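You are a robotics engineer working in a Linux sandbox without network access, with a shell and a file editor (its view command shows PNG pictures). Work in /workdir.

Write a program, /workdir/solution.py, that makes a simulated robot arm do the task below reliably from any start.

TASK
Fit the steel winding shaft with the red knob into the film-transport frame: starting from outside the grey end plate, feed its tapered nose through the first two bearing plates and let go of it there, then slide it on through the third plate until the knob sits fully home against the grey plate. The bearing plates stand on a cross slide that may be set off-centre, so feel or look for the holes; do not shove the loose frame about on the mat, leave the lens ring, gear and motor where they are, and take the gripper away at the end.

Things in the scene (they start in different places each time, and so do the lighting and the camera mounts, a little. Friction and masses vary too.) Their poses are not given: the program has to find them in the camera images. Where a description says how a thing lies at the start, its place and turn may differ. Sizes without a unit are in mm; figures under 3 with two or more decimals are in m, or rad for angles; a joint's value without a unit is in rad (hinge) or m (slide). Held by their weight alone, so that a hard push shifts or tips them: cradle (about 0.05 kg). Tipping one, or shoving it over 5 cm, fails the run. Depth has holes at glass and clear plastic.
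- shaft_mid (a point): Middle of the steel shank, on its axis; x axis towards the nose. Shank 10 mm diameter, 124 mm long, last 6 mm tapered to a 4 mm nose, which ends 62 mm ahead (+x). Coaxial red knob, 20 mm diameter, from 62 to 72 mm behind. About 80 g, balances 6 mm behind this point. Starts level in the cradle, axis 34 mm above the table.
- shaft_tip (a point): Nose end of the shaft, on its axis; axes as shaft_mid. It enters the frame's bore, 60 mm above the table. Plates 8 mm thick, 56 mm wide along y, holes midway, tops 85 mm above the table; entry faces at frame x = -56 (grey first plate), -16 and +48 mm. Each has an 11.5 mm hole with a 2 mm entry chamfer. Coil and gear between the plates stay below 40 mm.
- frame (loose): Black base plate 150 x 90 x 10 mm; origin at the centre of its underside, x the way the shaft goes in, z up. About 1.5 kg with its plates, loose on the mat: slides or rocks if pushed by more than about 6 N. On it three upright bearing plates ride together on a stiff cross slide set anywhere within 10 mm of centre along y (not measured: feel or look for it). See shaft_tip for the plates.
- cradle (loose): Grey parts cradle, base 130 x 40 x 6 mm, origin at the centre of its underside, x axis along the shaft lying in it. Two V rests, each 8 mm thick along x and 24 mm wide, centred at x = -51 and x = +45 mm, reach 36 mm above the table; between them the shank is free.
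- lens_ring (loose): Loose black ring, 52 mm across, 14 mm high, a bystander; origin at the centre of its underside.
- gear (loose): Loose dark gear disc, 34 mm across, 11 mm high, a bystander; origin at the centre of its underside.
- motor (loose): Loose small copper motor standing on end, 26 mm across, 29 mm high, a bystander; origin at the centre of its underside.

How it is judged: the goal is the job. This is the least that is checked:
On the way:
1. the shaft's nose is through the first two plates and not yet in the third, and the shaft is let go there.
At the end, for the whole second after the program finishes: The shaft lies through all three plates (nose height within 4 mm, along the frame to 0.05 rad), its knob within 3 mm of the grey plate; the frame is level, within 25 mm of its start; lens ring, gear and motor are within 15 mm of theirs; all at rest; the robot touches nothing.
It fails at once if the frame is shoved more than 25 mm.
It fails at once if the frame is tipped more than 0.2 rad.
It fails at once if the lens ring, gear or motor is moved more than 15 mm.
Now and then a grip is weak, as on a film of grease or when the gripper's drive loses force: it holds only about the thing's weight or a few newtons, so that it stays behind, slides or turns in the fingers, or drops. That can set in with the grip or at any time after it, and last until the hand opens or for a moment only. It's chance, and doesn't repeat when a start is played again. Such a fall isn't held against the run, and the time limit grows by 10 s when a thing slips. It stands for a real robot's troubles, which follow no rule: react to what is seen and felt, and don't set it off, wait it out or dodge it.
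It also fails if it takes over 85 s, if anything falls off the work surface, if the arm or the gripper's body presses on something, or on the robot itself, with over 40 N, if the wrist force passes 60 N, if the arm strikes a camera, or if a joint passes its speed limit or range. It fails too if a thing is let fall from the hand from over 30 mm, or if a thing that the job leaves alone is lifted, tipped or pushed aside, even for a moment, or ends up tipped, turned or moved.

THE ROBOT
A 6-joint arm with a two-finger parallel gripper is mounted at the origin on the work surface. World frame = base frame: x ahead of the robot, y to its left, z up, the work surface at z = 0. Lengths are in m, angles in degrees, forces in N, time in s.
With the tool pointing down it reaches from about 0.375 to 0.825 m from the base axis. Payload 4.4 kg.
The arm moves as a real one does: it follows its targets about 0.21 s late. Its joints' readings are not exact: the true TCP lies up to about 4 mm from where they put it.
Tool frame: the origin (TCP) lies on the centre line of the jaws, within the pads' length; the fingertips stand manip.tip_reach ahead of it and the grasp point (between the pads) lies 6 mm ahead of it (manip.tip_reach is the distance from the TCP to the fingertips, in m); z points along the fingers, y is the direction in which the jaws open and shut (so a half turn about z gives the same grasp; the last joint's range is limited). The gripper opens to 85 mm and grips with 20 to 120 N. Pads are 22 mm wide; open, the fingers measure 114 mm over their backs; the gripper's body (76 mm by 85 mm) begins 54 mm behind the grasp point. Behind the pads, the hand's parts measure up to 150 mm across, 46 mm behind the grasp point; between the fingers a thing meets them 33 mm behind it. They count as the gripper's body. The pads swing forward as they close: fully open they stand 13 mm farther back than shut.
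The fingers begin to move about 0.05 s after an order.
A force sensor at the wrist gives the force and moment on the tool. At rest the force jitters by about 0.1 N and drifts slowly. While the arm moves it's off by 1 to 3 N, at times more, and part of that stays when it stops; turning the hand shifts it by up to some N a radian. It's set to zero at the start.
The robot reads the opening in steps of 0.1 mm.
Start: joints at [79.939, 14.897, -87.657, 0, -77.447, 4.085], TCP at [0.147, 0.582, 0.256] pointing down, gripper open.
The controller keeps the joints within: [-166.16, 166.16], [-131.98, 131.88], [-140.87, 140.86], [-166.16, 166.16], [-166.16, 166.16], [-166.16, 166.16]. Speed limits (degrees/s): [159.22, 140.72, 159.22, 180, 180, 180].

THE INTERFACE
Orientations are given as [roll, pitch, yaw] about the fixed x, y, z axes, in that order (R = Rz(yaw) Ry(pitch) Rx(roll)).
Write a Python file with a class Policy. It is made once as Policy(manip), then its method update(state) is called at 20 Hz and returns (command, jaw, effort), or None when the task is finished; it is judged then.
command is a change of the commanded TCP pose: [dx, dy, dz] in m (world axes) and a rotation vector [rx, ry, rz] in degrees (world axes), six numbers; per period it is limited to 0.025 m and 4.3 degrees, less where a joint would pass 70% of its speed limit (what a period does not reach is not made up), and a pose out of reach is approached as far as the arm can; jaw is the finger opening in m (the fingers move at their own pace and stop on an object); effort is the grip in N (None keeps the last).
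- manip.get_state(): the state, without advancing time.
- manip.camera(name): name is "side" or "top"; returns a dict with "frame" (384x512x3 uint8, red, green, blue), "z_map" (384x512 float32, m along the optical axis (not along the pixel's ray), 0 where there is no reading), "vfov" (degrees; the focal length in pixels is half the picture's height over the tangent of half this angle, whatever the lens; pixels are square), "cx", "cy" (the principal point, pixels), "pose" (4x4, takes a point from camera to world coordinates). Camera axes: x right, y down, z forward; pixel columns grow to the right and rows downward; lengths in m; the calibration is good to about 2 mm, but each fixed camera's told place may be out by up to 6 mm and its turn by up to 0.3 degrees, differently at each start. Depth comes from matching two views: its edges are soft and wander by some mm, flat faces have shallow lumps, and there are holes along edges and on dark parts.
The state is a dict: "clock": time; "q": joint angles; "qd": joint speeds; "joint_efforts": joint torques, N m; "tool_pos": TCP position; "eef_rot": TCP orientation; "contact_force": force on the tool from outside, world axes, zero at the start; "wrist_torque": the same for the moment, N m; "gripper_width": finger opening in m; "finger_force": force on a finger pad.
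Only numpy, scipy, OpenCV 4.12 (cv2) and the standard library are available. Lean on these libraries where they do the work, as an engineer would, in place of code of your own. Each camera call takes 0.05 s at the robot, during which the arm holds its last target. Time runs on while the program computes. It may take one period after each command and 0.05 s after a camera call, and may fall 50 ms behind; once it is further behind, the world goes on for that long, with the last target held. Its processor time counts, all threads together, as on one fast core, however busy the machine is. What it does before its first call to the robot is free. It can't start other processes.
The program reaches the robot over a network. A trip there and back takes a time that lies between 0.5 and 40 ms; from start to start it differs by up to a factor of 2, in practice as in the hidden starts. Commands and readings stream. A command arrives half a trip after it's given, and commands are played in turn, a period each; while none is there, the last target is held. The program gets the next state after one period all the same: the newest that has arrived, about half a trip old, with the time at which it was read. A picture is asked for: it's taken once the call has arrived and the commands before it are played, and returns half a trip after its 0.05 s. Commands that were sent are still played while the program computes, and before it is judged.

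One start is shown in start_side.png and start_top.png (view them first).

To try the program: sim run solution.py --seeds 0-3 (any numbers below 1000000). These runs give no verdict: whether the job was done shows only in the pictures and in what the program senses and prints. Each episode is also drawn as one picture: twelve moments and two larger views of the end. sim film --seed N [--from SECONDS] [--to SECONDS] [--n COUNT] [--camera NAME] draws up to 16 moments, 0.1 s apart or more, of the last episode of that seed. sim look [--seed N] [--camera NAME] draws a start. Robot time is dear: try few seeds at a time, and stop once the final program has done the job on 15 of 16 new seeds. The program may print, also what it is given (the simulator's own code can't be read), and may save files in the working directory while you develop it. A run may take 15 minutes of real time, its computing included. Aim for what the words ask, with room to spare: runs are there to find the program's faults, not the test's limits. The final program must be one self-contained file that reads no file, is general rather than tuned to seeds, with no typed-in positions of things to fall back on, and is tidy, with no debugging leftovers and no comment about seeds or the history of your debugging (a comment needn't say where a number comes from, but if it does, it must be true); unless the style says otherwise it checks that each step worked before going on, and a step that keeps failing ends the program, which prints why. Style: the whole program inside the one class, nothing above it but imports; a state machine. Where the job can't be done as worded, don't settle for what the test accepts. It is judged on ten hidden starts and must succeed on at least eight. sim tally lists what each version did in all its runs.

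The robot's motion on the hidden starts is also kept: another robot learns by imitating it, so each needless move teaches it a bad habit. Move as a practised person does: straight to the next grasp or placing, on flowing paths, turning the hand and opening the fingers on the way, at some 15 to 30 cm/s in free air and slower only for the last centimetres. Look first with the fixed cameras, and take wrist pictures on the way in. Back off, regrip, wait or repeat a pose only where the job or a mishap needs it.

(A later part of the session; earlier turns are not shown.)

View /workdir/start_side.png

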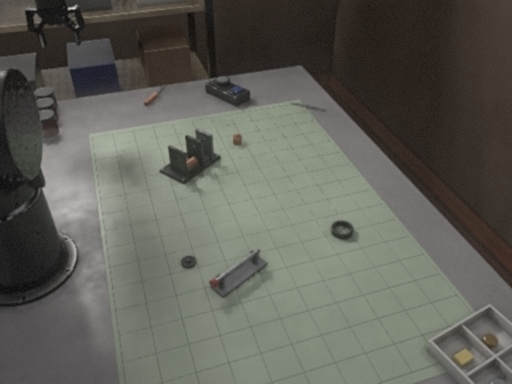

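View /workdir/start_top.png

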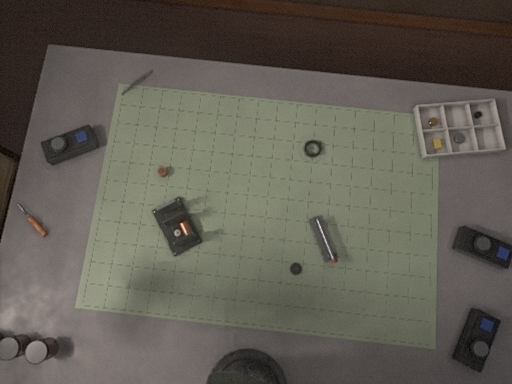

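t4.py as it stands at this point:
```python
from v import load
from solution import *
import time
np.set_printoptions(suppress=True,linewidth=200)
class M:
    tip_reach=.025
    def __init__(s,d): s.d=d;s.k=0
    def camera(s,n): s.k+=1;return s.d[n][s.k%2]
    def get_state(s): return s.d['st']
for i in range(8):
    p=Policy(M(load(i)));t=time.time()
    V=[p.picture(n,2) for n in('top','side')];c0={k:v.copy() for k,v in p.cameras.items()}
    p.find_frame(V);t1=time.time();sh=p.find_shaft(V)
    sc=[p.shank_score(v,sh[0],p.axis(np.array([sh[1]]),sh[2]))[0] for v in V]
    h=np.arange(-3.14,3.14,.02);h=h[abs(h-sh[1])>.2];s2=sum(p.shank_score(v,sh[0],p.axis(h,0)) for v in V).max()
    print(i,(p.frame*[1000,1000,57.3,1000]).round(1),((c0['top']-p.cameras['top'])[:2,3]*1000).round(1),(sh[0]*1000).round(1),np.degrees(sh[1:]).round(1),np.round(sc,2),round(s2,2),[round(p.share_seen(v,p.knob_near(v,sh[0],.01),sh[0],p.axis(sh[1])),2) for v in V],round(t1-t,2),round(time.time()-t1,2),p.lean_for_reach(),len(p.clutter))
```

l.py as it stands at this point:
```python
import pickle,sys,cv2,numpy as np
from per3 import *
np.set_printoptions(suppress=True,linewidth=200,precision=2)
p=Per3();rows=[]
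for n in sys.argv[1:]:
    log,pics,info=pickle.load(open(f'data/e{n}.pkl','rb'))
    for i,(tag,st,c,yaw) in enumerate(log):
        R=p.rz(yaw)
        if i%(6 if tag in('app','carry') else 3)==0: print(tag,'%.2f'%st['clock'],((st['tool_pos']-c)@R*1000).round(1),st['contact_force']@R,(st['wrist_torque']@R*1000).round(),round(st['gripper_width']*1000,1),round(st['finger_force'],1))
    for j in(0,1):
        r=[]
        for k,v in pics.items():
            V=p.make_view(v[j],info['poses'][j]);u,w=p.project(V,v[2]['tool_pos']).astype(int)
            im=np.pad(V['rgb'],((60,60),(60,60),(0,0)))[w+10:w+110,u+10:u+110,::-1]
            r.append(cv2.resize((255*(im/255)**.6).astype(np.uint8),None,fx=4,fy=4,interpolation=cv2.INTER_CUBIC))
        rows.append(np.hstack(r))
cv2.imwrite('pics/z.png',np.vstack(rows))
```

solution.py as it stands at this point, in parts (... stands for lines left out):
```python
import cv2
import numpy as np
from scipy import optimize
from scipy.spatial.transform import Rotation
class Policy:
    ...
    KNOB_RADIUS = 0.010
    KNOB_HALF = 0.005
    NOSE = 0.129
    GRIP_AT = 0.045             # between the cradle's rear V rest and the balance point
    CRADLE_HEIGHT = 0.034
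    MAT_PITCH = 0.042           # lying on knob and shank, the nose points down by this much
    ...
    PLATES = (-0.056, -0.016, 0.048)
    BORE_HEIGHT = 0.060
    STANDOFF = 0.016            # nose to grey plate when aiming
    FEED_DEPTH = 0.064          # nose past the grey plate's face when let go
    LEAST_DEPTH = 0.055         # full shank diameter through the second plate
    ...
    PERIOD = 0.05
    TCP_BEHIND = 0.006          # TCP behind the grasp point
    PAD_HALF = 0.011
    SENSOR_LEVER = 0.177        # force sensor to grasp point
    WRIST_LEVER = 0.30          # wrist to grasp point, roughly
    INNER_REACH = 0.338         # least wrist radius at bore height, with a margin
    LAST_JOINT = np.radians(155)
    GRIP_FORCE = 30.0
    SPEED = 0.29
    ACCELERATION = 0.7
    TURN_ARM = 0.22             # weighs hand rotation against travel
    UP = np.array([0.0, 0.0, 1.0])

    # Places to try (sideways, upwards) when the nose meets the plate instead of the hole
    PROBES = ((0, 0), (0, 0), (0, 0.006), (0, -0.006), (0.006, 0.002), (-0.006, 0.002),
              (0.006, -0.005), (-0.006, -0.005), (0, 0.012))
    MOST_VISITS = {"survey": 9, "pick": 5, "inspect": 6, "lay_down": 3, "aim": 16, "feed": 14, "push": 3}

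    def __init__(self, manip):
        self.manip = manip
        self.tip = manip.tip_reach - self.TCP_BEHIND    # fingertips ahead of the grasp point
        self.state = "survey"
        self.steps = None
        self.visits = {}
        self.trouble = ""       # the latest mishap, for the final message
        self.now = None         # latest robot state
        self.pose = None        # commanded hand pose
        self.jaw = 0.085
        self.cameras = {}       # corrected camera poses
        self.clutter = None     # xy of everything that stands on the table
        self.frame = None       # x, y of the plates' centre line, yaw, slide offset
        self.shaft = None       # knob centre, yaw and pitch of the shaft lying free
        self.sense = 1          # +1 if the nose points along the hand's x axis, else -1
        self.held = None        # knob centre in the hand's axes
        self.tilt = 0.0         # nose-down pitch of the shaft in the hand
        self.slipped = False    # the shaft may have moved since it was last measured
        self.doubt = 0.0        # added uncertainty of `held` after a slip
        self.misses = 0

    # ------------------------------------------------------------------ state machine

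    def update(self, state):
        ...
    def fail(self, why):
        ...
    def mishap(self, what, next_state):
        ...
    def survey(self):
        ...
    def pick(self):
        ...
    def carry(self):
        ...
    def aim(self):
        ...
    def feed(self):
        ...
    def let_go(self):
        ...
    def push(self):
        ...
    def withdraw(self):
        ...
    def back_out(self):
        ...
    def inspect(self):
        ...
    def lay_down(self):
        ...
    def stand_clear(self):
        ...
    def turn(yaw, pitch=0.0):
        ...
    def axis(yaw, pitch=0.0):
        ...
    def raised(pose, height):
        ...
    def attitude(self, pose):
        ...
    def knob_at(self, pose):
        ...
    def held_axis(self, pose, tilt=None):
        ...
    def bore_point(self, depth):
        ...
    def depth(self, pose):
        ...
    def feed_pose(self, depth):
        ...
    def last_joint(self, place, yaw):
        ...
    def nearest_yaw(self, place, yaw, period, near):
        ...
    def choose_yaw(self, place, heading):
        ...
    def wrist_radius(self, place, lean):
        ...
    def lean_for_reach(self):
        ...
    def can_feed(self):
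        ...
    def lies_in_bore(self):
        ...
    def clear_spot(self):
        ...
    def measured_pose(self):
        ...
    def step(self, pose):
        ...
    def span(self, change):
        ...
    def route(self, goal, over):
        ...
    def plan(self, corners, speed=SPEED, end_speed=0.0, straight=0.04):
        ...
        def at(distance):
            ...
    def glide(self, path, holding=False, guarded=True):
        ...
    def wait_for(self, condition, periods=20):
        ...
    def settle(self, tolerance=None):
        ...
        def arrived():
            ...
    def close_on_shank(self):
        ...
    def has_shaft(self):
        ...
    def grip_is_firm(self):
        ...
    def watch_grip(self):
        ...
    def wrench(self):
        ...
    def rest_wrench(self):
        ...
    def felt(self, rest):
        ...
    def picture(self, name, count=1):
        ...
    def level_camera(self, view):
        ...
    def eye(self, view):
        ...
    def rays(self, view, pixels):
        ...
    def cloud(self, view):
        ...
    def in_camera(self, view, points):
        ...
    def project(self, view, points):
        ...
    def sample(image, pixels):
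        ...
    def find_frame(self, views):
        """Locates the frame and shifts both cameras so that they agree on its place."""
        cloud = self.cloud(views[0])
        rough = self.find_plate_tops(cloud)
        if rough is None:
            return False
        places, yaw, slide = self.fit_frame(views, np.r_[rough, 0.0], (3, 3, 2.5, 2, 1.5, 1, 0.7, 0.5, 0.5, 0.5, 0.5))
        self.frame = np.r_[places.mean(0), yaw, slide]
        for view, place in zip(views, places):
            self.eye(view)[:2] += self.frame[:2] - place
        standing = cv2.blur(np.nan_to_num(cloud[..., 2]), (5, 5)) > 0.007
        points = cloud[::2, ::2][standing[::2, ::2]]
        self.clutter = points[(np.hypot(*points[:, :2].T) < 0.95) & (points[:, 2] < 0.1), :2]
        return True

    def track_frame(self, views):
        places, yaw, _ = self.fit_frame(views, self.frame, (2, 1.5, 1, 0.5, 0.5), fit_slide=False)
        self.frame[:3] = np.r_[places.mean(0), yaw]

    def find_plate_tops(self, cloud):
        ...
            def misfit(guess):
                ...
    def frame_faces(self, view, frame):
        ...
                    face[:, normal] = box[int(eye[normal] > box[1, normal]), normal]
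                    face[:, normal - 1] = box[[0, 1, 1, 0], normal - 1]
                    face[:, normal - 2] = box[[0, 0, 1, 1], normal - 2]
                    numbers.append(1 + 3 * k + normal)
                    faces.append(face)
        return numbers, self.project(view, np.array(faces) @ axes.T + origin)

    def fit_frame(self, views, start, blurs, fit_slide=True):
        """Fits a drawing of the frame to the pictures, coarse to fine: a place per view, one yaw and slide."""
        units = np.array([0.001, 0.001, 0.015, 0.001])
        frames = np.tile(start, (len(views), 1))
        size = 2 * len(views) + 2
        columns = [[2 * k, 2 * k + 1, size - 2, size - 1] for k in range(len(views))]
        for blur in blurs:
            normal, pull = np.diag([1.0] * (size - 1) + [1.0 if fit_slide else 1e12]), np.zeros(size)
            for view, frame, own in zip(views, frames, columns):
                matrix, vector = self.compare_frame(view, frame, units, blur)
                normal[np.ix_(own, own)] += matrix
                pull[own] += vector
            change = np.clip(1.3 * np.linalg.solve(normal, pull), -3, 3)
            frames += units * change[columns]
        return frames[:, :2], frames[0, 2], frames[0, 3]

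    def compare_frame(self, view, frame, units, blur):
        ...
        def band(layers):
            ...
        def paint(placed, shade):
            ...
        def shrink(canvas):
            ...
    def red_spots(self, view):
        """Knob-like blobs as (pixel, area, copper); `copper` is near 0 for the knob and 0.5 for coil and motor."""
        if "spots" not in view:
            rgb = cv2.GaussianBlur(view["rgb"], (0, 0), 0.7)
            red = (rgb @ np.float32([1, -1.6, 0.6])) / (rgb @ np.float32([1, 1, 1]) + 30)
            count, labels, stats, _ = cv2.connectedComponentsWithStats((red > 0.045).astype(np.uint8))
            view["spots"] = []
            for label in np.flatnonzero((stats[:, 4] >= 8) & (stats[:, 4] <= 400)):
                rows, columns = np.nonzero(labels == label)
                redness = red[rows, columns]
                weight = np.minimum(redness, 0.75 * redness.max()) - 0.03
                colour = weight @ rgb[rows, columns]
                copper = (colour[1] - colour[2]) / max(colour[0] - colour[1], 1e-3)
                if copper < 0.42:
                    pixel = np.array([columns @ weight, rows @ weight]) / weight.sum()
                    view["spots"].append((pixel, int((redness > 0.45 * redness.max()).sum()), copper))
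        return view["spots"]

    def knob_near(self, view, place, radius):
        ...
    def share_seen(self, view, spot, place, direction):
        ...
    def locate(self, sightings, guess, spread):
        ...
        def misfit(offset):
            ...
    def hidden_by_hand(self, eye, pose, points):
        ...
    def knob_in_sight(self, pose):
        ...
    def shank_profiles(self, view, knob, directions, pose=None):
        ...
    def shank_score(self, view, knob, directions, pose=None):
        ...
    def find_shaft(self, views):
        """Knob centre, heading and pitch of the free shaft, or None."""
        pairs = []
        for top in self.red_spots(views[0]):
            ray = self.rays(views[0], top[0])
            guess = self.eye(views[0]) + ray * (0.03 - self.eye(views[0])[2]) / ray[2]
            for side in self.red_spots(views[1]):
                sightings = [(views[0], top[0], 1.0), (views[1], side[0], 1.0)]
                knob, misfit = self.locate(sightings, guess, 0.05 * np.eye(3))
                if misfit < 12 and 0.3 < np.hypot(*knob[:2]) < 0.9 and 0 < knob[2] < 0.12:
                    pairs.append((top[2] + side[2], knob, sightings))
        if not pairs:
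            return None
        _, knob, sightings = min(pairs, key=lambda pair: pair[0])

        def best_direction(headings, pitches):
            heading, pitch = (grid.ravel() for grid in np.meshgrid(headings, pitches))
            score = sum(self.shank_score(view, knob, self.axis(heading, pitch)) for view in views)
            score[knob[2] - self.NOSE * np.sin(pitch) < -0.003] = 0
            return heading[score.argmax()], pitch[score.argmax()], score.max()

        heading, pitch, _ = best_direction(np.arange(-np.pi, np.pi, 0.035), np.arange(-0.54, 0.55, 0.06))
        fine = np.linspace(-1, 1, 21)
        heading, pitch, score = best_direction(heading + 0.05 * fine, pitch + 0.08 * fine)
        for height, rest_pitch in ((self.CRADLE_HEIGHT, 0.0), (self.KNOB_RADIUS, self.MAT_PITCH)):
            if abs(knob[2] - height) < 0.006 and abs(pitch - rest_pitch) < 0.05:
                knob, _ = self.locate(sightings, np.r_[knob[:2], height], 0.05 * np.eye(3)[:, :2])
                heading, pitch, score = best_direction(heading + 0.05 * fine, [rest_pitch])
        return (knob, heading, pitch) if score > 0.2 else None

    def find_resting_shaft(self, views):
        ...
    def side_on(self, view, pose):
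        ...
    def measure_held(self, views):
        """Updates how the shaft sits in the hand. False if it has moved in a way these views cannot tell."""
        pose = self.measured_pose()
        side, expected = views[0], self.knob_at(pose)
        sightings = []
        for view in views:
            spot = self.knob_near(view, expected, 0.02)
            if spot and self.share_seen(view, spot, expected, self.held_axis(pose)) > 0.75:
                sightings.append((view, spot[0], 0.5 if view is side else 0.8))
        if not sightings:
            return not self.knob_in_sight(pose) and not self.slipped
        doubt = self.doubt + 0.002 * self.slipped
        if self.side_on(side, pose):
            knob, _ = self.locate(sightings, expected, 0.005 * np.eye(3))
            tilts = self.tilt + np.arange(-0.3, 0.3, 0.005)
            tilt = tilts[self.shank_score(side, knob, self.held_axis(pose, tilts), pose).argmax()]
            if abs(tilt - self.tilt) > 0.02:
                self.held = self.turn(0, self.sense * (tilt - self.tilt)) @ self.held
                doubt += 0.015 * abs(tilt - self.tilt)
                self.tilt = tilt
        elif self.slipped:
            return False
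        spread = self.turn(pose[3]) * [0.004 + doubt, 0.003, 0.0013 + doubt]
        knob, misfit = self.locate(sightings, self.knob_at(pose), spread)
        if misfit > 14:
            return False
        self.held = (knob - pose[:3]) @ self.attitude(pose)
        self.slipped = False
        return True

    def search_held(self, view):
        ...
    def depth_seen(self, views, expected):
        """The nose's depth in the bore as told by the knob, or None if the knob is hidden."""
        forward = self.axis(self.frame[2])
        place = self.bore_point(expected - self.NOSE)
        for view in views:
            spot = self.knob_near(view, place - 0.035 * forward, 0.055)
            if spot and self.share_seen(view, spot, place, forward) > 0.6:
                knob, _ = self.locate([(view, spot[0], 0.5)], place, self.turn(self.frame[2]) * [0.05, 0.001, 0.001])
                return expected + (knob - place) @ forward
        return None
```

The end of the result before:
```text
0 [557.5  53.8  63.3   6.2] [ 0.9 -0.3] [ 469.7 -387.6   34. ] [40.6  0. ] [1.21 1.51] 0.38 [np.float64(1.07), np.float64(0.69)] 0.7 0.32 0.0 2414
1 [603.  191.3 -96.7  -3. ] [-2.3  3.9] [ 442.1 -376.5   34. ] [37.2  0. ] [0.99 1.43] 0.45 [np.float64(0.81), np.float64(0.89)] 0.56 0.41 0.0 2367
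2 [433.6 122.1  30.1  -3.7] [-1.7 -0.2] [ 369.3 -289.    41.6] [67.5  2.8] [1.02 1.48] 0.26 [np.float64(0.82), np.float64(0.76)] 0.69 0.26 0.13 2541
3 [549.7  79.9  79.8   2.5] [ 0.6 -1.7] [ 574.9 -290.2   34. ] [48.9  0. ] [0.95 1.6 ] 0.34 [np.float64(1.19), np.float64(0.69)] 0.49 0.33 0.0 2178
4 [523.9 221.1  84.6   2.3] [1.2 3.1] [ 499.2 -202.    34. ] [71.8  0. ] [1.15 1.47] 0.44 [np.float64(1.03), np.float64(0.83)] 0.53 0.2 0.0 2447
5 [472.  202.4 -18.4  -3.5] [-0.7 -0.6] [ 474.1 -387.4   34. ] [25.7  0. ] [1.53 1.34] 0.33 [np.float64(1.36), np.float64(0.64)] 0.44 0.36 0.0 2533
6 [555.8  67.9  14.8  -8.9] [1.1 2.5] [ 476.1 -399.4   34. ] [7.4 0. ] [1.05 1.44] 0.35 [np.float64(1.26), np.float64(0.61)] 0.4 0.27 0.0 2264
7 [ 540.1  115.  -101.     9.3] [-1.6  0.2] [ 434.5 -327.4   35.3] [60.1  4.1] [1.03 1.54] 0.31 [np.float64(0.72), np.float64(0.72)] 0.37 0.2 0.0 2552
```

```bash
cd /workdir; python3 - <<'E'
s=open('solution.py').read()
s=s.replace("""        places, yaw, slide = self.fit_frame(views, np.r_[rough, 0.0], (3, 3, 2.5, 2, 1.5, 1, 0.7, 0.5, 0.5, 0.5, 0.5))
        self.frame = np.r_[places.mean(0), yaw, slide]
        for view, place in zip(views, places):
            self.eye(view)[:2] += self.frame[:2] - place
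""","""        from_top = self.fit_frame(views[:1], [np.r_[rough, 0.0]], (2, 2, 1.5, 1.5, 1, 1))
        from_side = self.fit_frame(views[1:], from_top, (3, 2, 1.5, 1, 1), free=2)
        frames = self.fit_frame(views, np.r_[from_top, from_side], (0.7, 0.5, 0.5, 0.5, 0.5))
        self.frame = frames.mean(0)
        for view, frame in zip(views, frames):
            self.eye(view)[:2] += self.frame[:2] - frame[:2]
""")
s=s.replace("""        places, yaw, _ = self.fit_frame(views, self.frame, (2, 1.5, 1, 0.5, 0.5), fit_slide=False)
        self.frame[:3] = np.r_[places.mean(0), yaw]
""","""        self.frame = self.fit_frame(views, [self.frame] * len(views), (1.5, 1, 0.7, 0.5, 0.5), free=3).mean(0)
""")
s=s.replace('''    def fit_frame(self, views, start, blurs, fit_slide=True):
        """Fits a drawing of the frame to the pictures, coarse to fine: a place per view, one yaw and slide."""''','''    def fit_frame(self, views, frames, blurs, free=4):
        """Fits a drawing of the frame to the pictures, coarse to fine: a place per view, one yaw and slide.

        Only the first `free` of x, y, yaw and slide are changed.
        """''')
s=s.replace("frames = np.tile(start, (len(views), 1))","frames = np.array(frames)")
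s=s.replace("normal, pull = np.diag([1.0] * (size - 1) + [1.0 if fit_slide else 1e12]), np.zeros(size)","normal, pull = np.diag([1.0] * (size - 4 + free) + [1e12] * (4 - free)), np.zeros(size)")
s=s.replace("        return frames[:, :2], frames[0, 2], frames[0, 3]\n","        return frames\n")
s=s.replace("""            if abs(knob[2] - height) < 0.006 and abs(pitch - rest_pitch) < 0.05:
                knob, _ = self.locate(sightings, np.r_[knob[:2], height], 0.05 * np.eye(3)[:, :2])
                heading, pitch, score = best_direction(heading + 0.05 * fine, [rest_pitch])
        return (knob, heading, pitch) if score > 0.2 else None""","""            if abs(knob[2] - height) < 0.008:
                resting = best_direction(heading + 0.08 * fine, [rest_pitch])
                if resting[2] > 0.85 * score or self.visits.get("pick") is None:
                    knob, _ = self.locate(sightings, np.r_[knob[:2], height], 0.05 * np.eye(3)[:, :2])
                    heading, pitch, score = resting
        return (knob, heading, pitch) if score > 0.6 else None""")
open('solution.py','w').write(s)
E
cat >> t4.py <<'E'
    sp=[p.knob_near(v,sh[0],.01) for v in V];print('     tri',(p.locate([(v,s[0],1) for v,s in zip(V,sp)],sh[0],.05*np.eye(3))[0]-sh[0]).round(4)*1000)
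    for v,s in zip(V,sp):
        u,w=s[0].round().astype(int)-12;c=v['rgb'][w:w+24,u:u+24];red=(c@[1,-1.6,.6])/(c.sum(2)+30)
        for im in (255*(c[...,::-1]/255)**.6,np.dstack([np.clip(red*900+60,0,255)]*3)):
            im=cv2.resize(im.astype(np.uint8),None,fx=10,fy=10,interpolation=0);cv2.circle(im,tuple(((s[0]-[u,w]+.5)*10).astype(int)),2,(255,0,0),-1)
            cv2.circle(im,tuple(((s[0]-[u,w]+.5)*10).astype(int)),int(100*v['focal']/p.in_camera(v,sh[0])[2]/1000),(255,0,0),1)
            globals().setdefault('I',[]).append(im)
cv2.imwrite('pics/z.png',np.vstack([np.hstack(I[k:k+8]) for k in range(0,32,8)]))
E
OMP_NUM_THREADS=1 python3 t4.py
```

View /workdir/pics/z.png

```text
0 [557.3  54.   63.5   6.3] [ 0.8 -0.2] [ 469.7 -387.5   34. ] [40.9  0. ] [1.22 1.47] 0.38 [np.float64(1.07), np.float64(0.69)] 0.6 0.3 0.0 2414
     tri [ 0.9  1.2 -4.2]
1 [603.  191.4 -96.7  -3. ] [-2.4  3.8] [ 442.1 -376.6   34. ] [37.2  0. ] [1.   1.43] 0.45 [np.float64(0.81), np.float64(0.89)] 0.51 0.38 0.0 2367
     tri [ 0.1  0.1 -0.3]
2 [434.7 120.9  30.   -8.3] [-0.7 -2.8] [ 370.9 -287.1   34. ] [66.8  0. ] [0.98 1.45] 0.25 [np.float64(0.83), np.float64(0.78)] 0.57 0.27 0.13 2541
     tri [-0.4 -1.   2.9]
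3 [549.7  80.   79.7   2.6] [ 0.6 -1.8] [ 574.9 -290.2   34. ] [49.5  0. ] [0.91 1.54] 0.33 [np.float64(1.18), np.float64(0.69)] 0.45 0.35 0.0 2178
     tri [ 1.   1.  -3.3]
4 [523.8 221.2  84.5   2.5] [1.3 3.1] [ 499.2 -202.    34. ] [72.  0.] [1.14 1.47] 0.44 [np.float64(1.03), np.float64(0.83)] 0.5 0.27 0.0 2447
     tri [-0.2 -0.4  1.2]
5 [472.  202.4 -18.5  -3.7] [-0.8 -0.8] [ 474.  -387.4   34. ] [25.7  0. ] [1.53 1.34] 0.33 [np.float64(1.36), np.float64(0.64)] 0.53 0.42 0.0 2533
     tri [-0.2 -0.2  0.8]
6 [555.9  68.5  15.1  -7.7] [0.9 2.9] [ 476.  -399.2   34. ] [7.6 0. ] [1.07 1.44] 0.36 [np.float64(1.26), np.float64(0.61)] 0.5 0.38 0.0 2264
     tri [-0.1 -0.2  0.6]
7 [ 540.   115.1 -101.     9.4] [-1.7  0.1] [ 434.7 -327.    34. ] [59.6  0. ] [0.98 1.48] 0.29 [np.float64(0.72), np.float64(0.72)] 0.46 0.23 0.0 2552
     tri [-0.2 -0.4  1.2]
```

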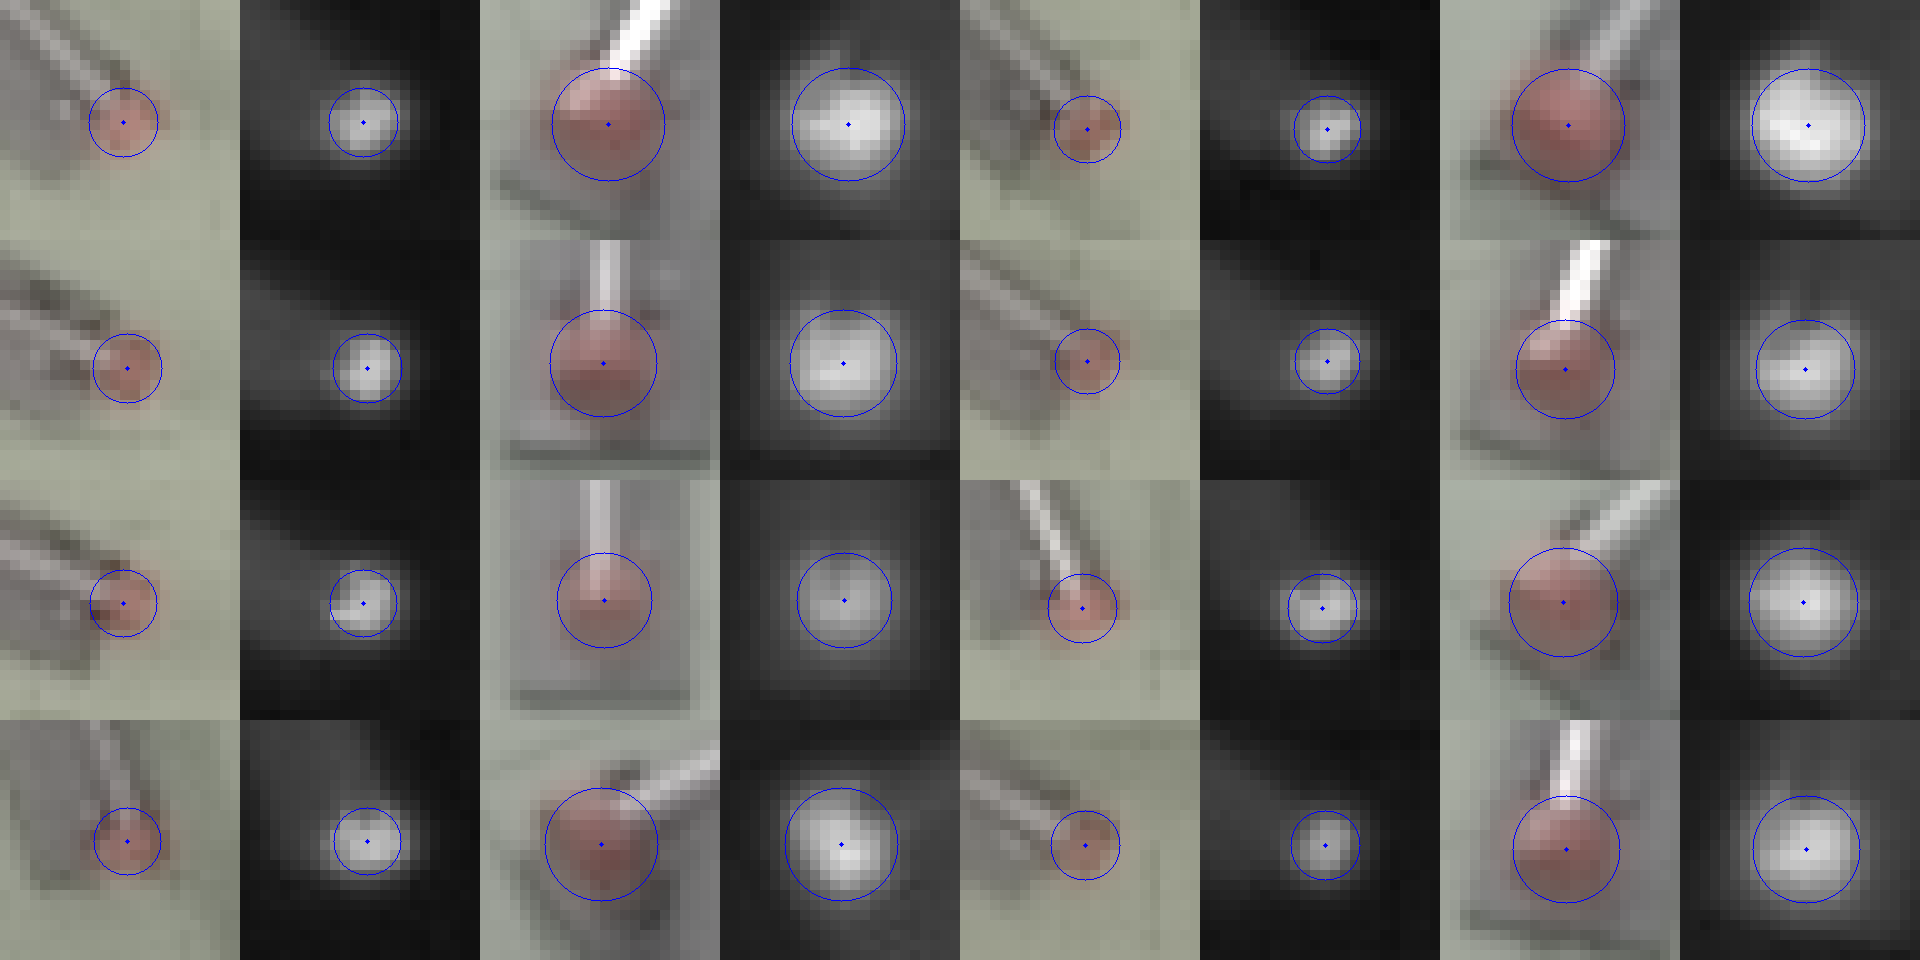

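```bash
cd /workdir; python3 - <<'E'
s=open('solution.py').read()
s=s.replace("if copper < 0.42:","if copper < self.MOST_COPPER[view[\"name\"]]:")
s=s.replace("    # Places to try","    # The knob is small in the top view, where it takes on some of the mat's green\n    MOST_COPPER = {\"side\": 0.35, \"top\": 0.5}\n\n    # Places to try")
s=s.replace("""            if spot and self.share_seen(view, spot, expected, self.held_axis(pose)) > 0.75:
                sightings.append((view, spot[0], 0.5 if view is side else 0.8))""","""            share = self.share_seen(view, spot, expected, self.held_axis(pose)) if spot else 0.0
            if (share > 0.45 and self.knob_in_sight(pose)) if view is side else share > 0.75:
                sightings.append((view, spot[0], 0.6 if view is side else 0.8))""")
s=s.replace("self.share_seen(view, spot, place, forward) > 0.6","self.share_seen(view, spot, place, forward) > 0.45")
s=s.replace("        self.misses = 0\n\n","        self.misses = 0\n        self.short_by = 0.0     # how far before its expected place the last push stopped\n\n")
open('solution.py','w').write(s)
E
cat > hook.py <<'E'


import pickle, os
Base = Policy
class Policy(Base):
    def __init__(s, m):
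        s.log=[]; s.pics=[]; s.last=None; s.line=[]
        Base.__init__(s, m)
    def picture(s, name, count=1):
        v=Base.picture(s,name,count)
        s.pics.append((s.state,dict(v),s.now,s.snap())); return v
    def snap(s):
        return {k:(np.copy(x) if isinstance(x,np.ndarray) else x) for k,x in s.__dict__.items() if k in('pose','frame','shaft','sense','held','tilt','slipped','doubt')}
    def measure_held(s,v):
        h=s.held.copy();t=s.tilt;r=Base.measure_held(s,v)
        print('  aim',r,'dheld',((s.held-h)*1000).round(1),'tilt %.1f->%.1f'%(t*57.3,s.tilt*57.3),'sight',s.knob_in_sight(s.pose),'sideon',s.side_on(v[0],s.pose));return r
    def search_held(s,v):
        r=Base.search_held(s,v);print('  search',r,(s.held*1000).round(1),'tilt %.1f'%(s.tilt*57.3));return r
    def depth_seen(s,v,e):
        r=Base.depth_seen(s,v,e);print('  depth exp %.1f seen'%(e*1000),r and round(r*1000,1),'short %.1f'%(s.short_by*1000));return r
    def track_frame(s,v):
        f=s.frame.copy();Base.track_frame(s,v);print('  frame moved',((s.frame-f)*[1000,1000,57.3,1000]).round(1)[:3])
    def sabotage(s,r): return r
    def update(s, st):
        r=Base.update(s, st)
        if r is not None: r=s.sabotage(r)
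        if s.state!=s.last: s.line.append('%s@%.1f'%(s.state,st['clock'])); s.last=s.state
        s.log.append((s.state,st,s.snap()))
        if r is None:
            n='%d_%d'%(s.log[5][2]['frame'][2]*57.3,s.log[5][2]['frame'][0]*1000) if s.frame is not None else 'x'
            print('  id',n,' '.join(s.line))
            pickle.dump((s.log,s.pics,s.cameras),open('/workdir/data/r%s.pkl'%n,'wb'))
        return r
E
cat > go.sh <<'E'
cat solution.py hook.py $2 > dev.py; sim run dev.py --seeds $1
E
sh go.sh 3-6
```

```text
seed 3: ran (30.78 s, 0.47 s of it while the program computed)
  peaks (forces smoothed over 0.04 s; joint_speed as a share of its limit): {'wrist_N': 13.18, 'joint_speed': 0.32}
  printed:
    5.3 s: the shaft touched something on the way
      search True [-20.1   0.  -31.9] tilt -97.9
      frame moved [-1.1  2.8 -0.1]
      aim True dheld [-0.7  1.2  1.5] tilt -7.4->-5.4 sight True sideon True
      depth exp 63.1 seen 64.9 short 0.0
      frame moved [ 2.1  1.8 -0.2]
      depth exp 124.0 seen 126.7 short 3.8
      id 30_434 pick@0.0 carry@5.1 inspect@5.3 lay_down@6.2 stand_clear@10.1 survey@12.4 pick@13.0 carry@16.1 aim@18.9 feed@19.3 let_go@24.1 push@25.5 withdraw@28.2 done@29.3
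seed 4: stopped at 95.01 s: out of time (95.01 s, 0.67 s of it while the program computed)
  peaks (forces smoothed over 0.04 s; joint_speed as a share of its limit): {'wrist_N': 10.81, 'joint_speed': 0.43}
  printed:
    5.4 s: the shaft touched something on the way
      search True [-43.3   0.   -3.4] tilt 0.1
      aim False dheld [0. 0. 0.] tilt 0.1->0.1 sight True sideon False
    10.0 s: the shaft is not where the hand took it
      search True [-45.1  -0.   -1.9] tilt 2.2
      aim True dheld [-0.9 -0.4 -0.2] tilt 2.2->2.2 sight True sideon False
    16.2 s: the nose is blocked 4 mm into the frame
      search True [-44.8  -0.4  -2.8] tilt 1.6
      aim True dheld [-0.3 -0.3 -0. ] tilt 1.6->1.6 sight True sideon False
    23.0 s: the nose is blocked 7 mm into the frame
      aim True dheld [-0.3 -0.1 -0. ] tilt 1.6->1.6 sight True sideon False
      depth exp 63.0 seen 72.7 short 0.0
    42.6 s: the knob was not felt
      frame moved [-1.  -0.2 -0.3]
      aim True dheld [ 0.4 -0.1  0.1] tilt 0.0->0.0 sight True sideon False
      depth exp 62.6 seen 62.2 short 0.0
    62.0 s: the knob was not felt
      frame moved [-1.   0.4 -0.9]
      aim False dheld [0. 0. 0.] tilt 0.0->0.0 sight True sideon False
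    70.3 s: the shaft is not where the hand took it
      search True [-44.6  -0.  -12. ] tilt 24.0
      frame moved [-0.7  0.2 -2.4]
      aim False dheld [0. 0. 0.] tilt 0.0->0.0 sight True sideon False
    85.2 s: the shaft is not where the hand took it
      search True [-43.5   0.  -11.3] tilt 6.0
      aim True dheld [ 0.2  0.  -0. ] tilt 6.0->6.0 sight True sideon False
      depth exp 62.6 seen 62.1 short 0.0
seed 5: stopped at 24.53 s: the program stopped with an error, or used up its computing time (24.53 s, 0.2 s of it while the program computed)
  peaks (forces smoothed over 0.04 s; joint_speed as a share of its limit): {'wrist_N': 13.65, 'joint_speed': 0.24}
  printed:
    Traceback (most recent call last):
      File "/workdir/dev.py", line 971, in update
        pickle.dump((s.log,s.pics,s.cameras),open('/workdir/data/r%s.pkl'%n,'wb'))
        ~~~~~~~~~~~^^^^^^^^^^^^^^^^^^^^^^^^^^^^^^^^^^^^^^^^^^^^^^^^^^^^^^^^^^^^^^^
    OSError: [Errno 27] File too large
    6.1 s: the shaft touched something on the way
      search True [-46.6   0.    1.4] tilt 0.6
      aim False dheld [0. 0. 0.] tilt 0.6->0.6 sight True sideon True
    10.8 s: the shaft is not where the hand took it
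      search True [-47.2   0.    0.1] tilt 4.5
      aim False dheld [0. 0. 0.] tilt 4.5->4.5 sight True sideon True
    13.6 s: the shaft is not where the hand took it
      search True [-47.5   0.    0.4] tilt 0.5
      aim False dheld [0. 0. 0.] tilt 0.5->0.5 sight True sideon True
    16.3 s: the shaft is not where the hand took it
      search True [-47.8   0.    0.1] tilt 4.5
      aim False dheld [0. 0. 0.] tilt 4.5->4.5 sight True sideon True
    19.0 s: the shaft is not where the hand took it
      search True [-47.5   0.    0.6] tilt 0.8
      aim False dheld [0. 0. 0.] tilt 0.8->0.8 sight True sideon True
    21.8 s: the shaft is not where the hand took it
      search True [-47.5   0.    0.2] tilt 4.5
      aim False dheld [0. 0. 0.] tilt 4.5->4.5 sight True sideon True
    24.5 s: the shaft is not where the hand took it
    Stopped: 'inspect' keeps failing (the shaft is not where the hand took it)
      id 15_555 pick@0.0 carry@5.6 inspect@6.1 carry@7.8 aim@10.3 inspect@10.7 carry@11.9 aim@13.0 inspect@13.4 carry@14.7 aim@15.8 inspect@16.2 carry@17.4 aim@18.6 inspect@18.9 carry@20.2 aim@21.3 inspect@21.7 carry@22.9 aim@24.0 failed@24.4
seed 6: ran (34.66 s, 0.28 s of it while the program computed)
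  peaks (forces smoothed over 0.04 s; joint_speed as a share of its limit): {'wrist_N': 14.32, 'joint_speed': 0.49}
  printed:
    5.7 s: the shaft touched something on the way
      search True [-51.7  -0.    5.7] tilt 0.5
      aim True dheld [0. 0. 0.] tilt 0.5->0.5 sight False sideon False
    13.6 s: the nose is blocked 7 mm into the frame
      search True [-53.5  -0.    8.2] tilt 2.7
      aim True dheld [0. 0. 0.] tilt 2.7->2.7 sight False sideon False
    20.7 s: the nose is blocked 6 mm into the frame
      aim True dheld [0. 0. 0.] tilt 2.7->2.7 sight False sideon False
      depth exp 63.0 seen None short 0.0
      frame moved [-0.9 -1.9  0. ]
      depth exp 124.0 seen None short -9.2
      id -100_539 pick@0.0 carry@5.3 inspect@5.7 carry@7.7 aim@11.0 feed@11.3 back_out@13.6 inspect@14.2 carry@16.4 aim@18.2 feed@18.5 back_out@20.7 aim@21.2 feed@21.5 let_go@26.0 push@27.4 withdraw@32.0 done@33.2
seed 3 drawn, picture: /workdir/pics/film_14_3.png
seed 4 drawn, picture: /workdir/pics/film_14_4.png
seed 5 drawn, picture: /workdir/pics/film_14_5.png
seed 6 drawn, picture: /workdir/pics/film_14_6.png
4 run
```

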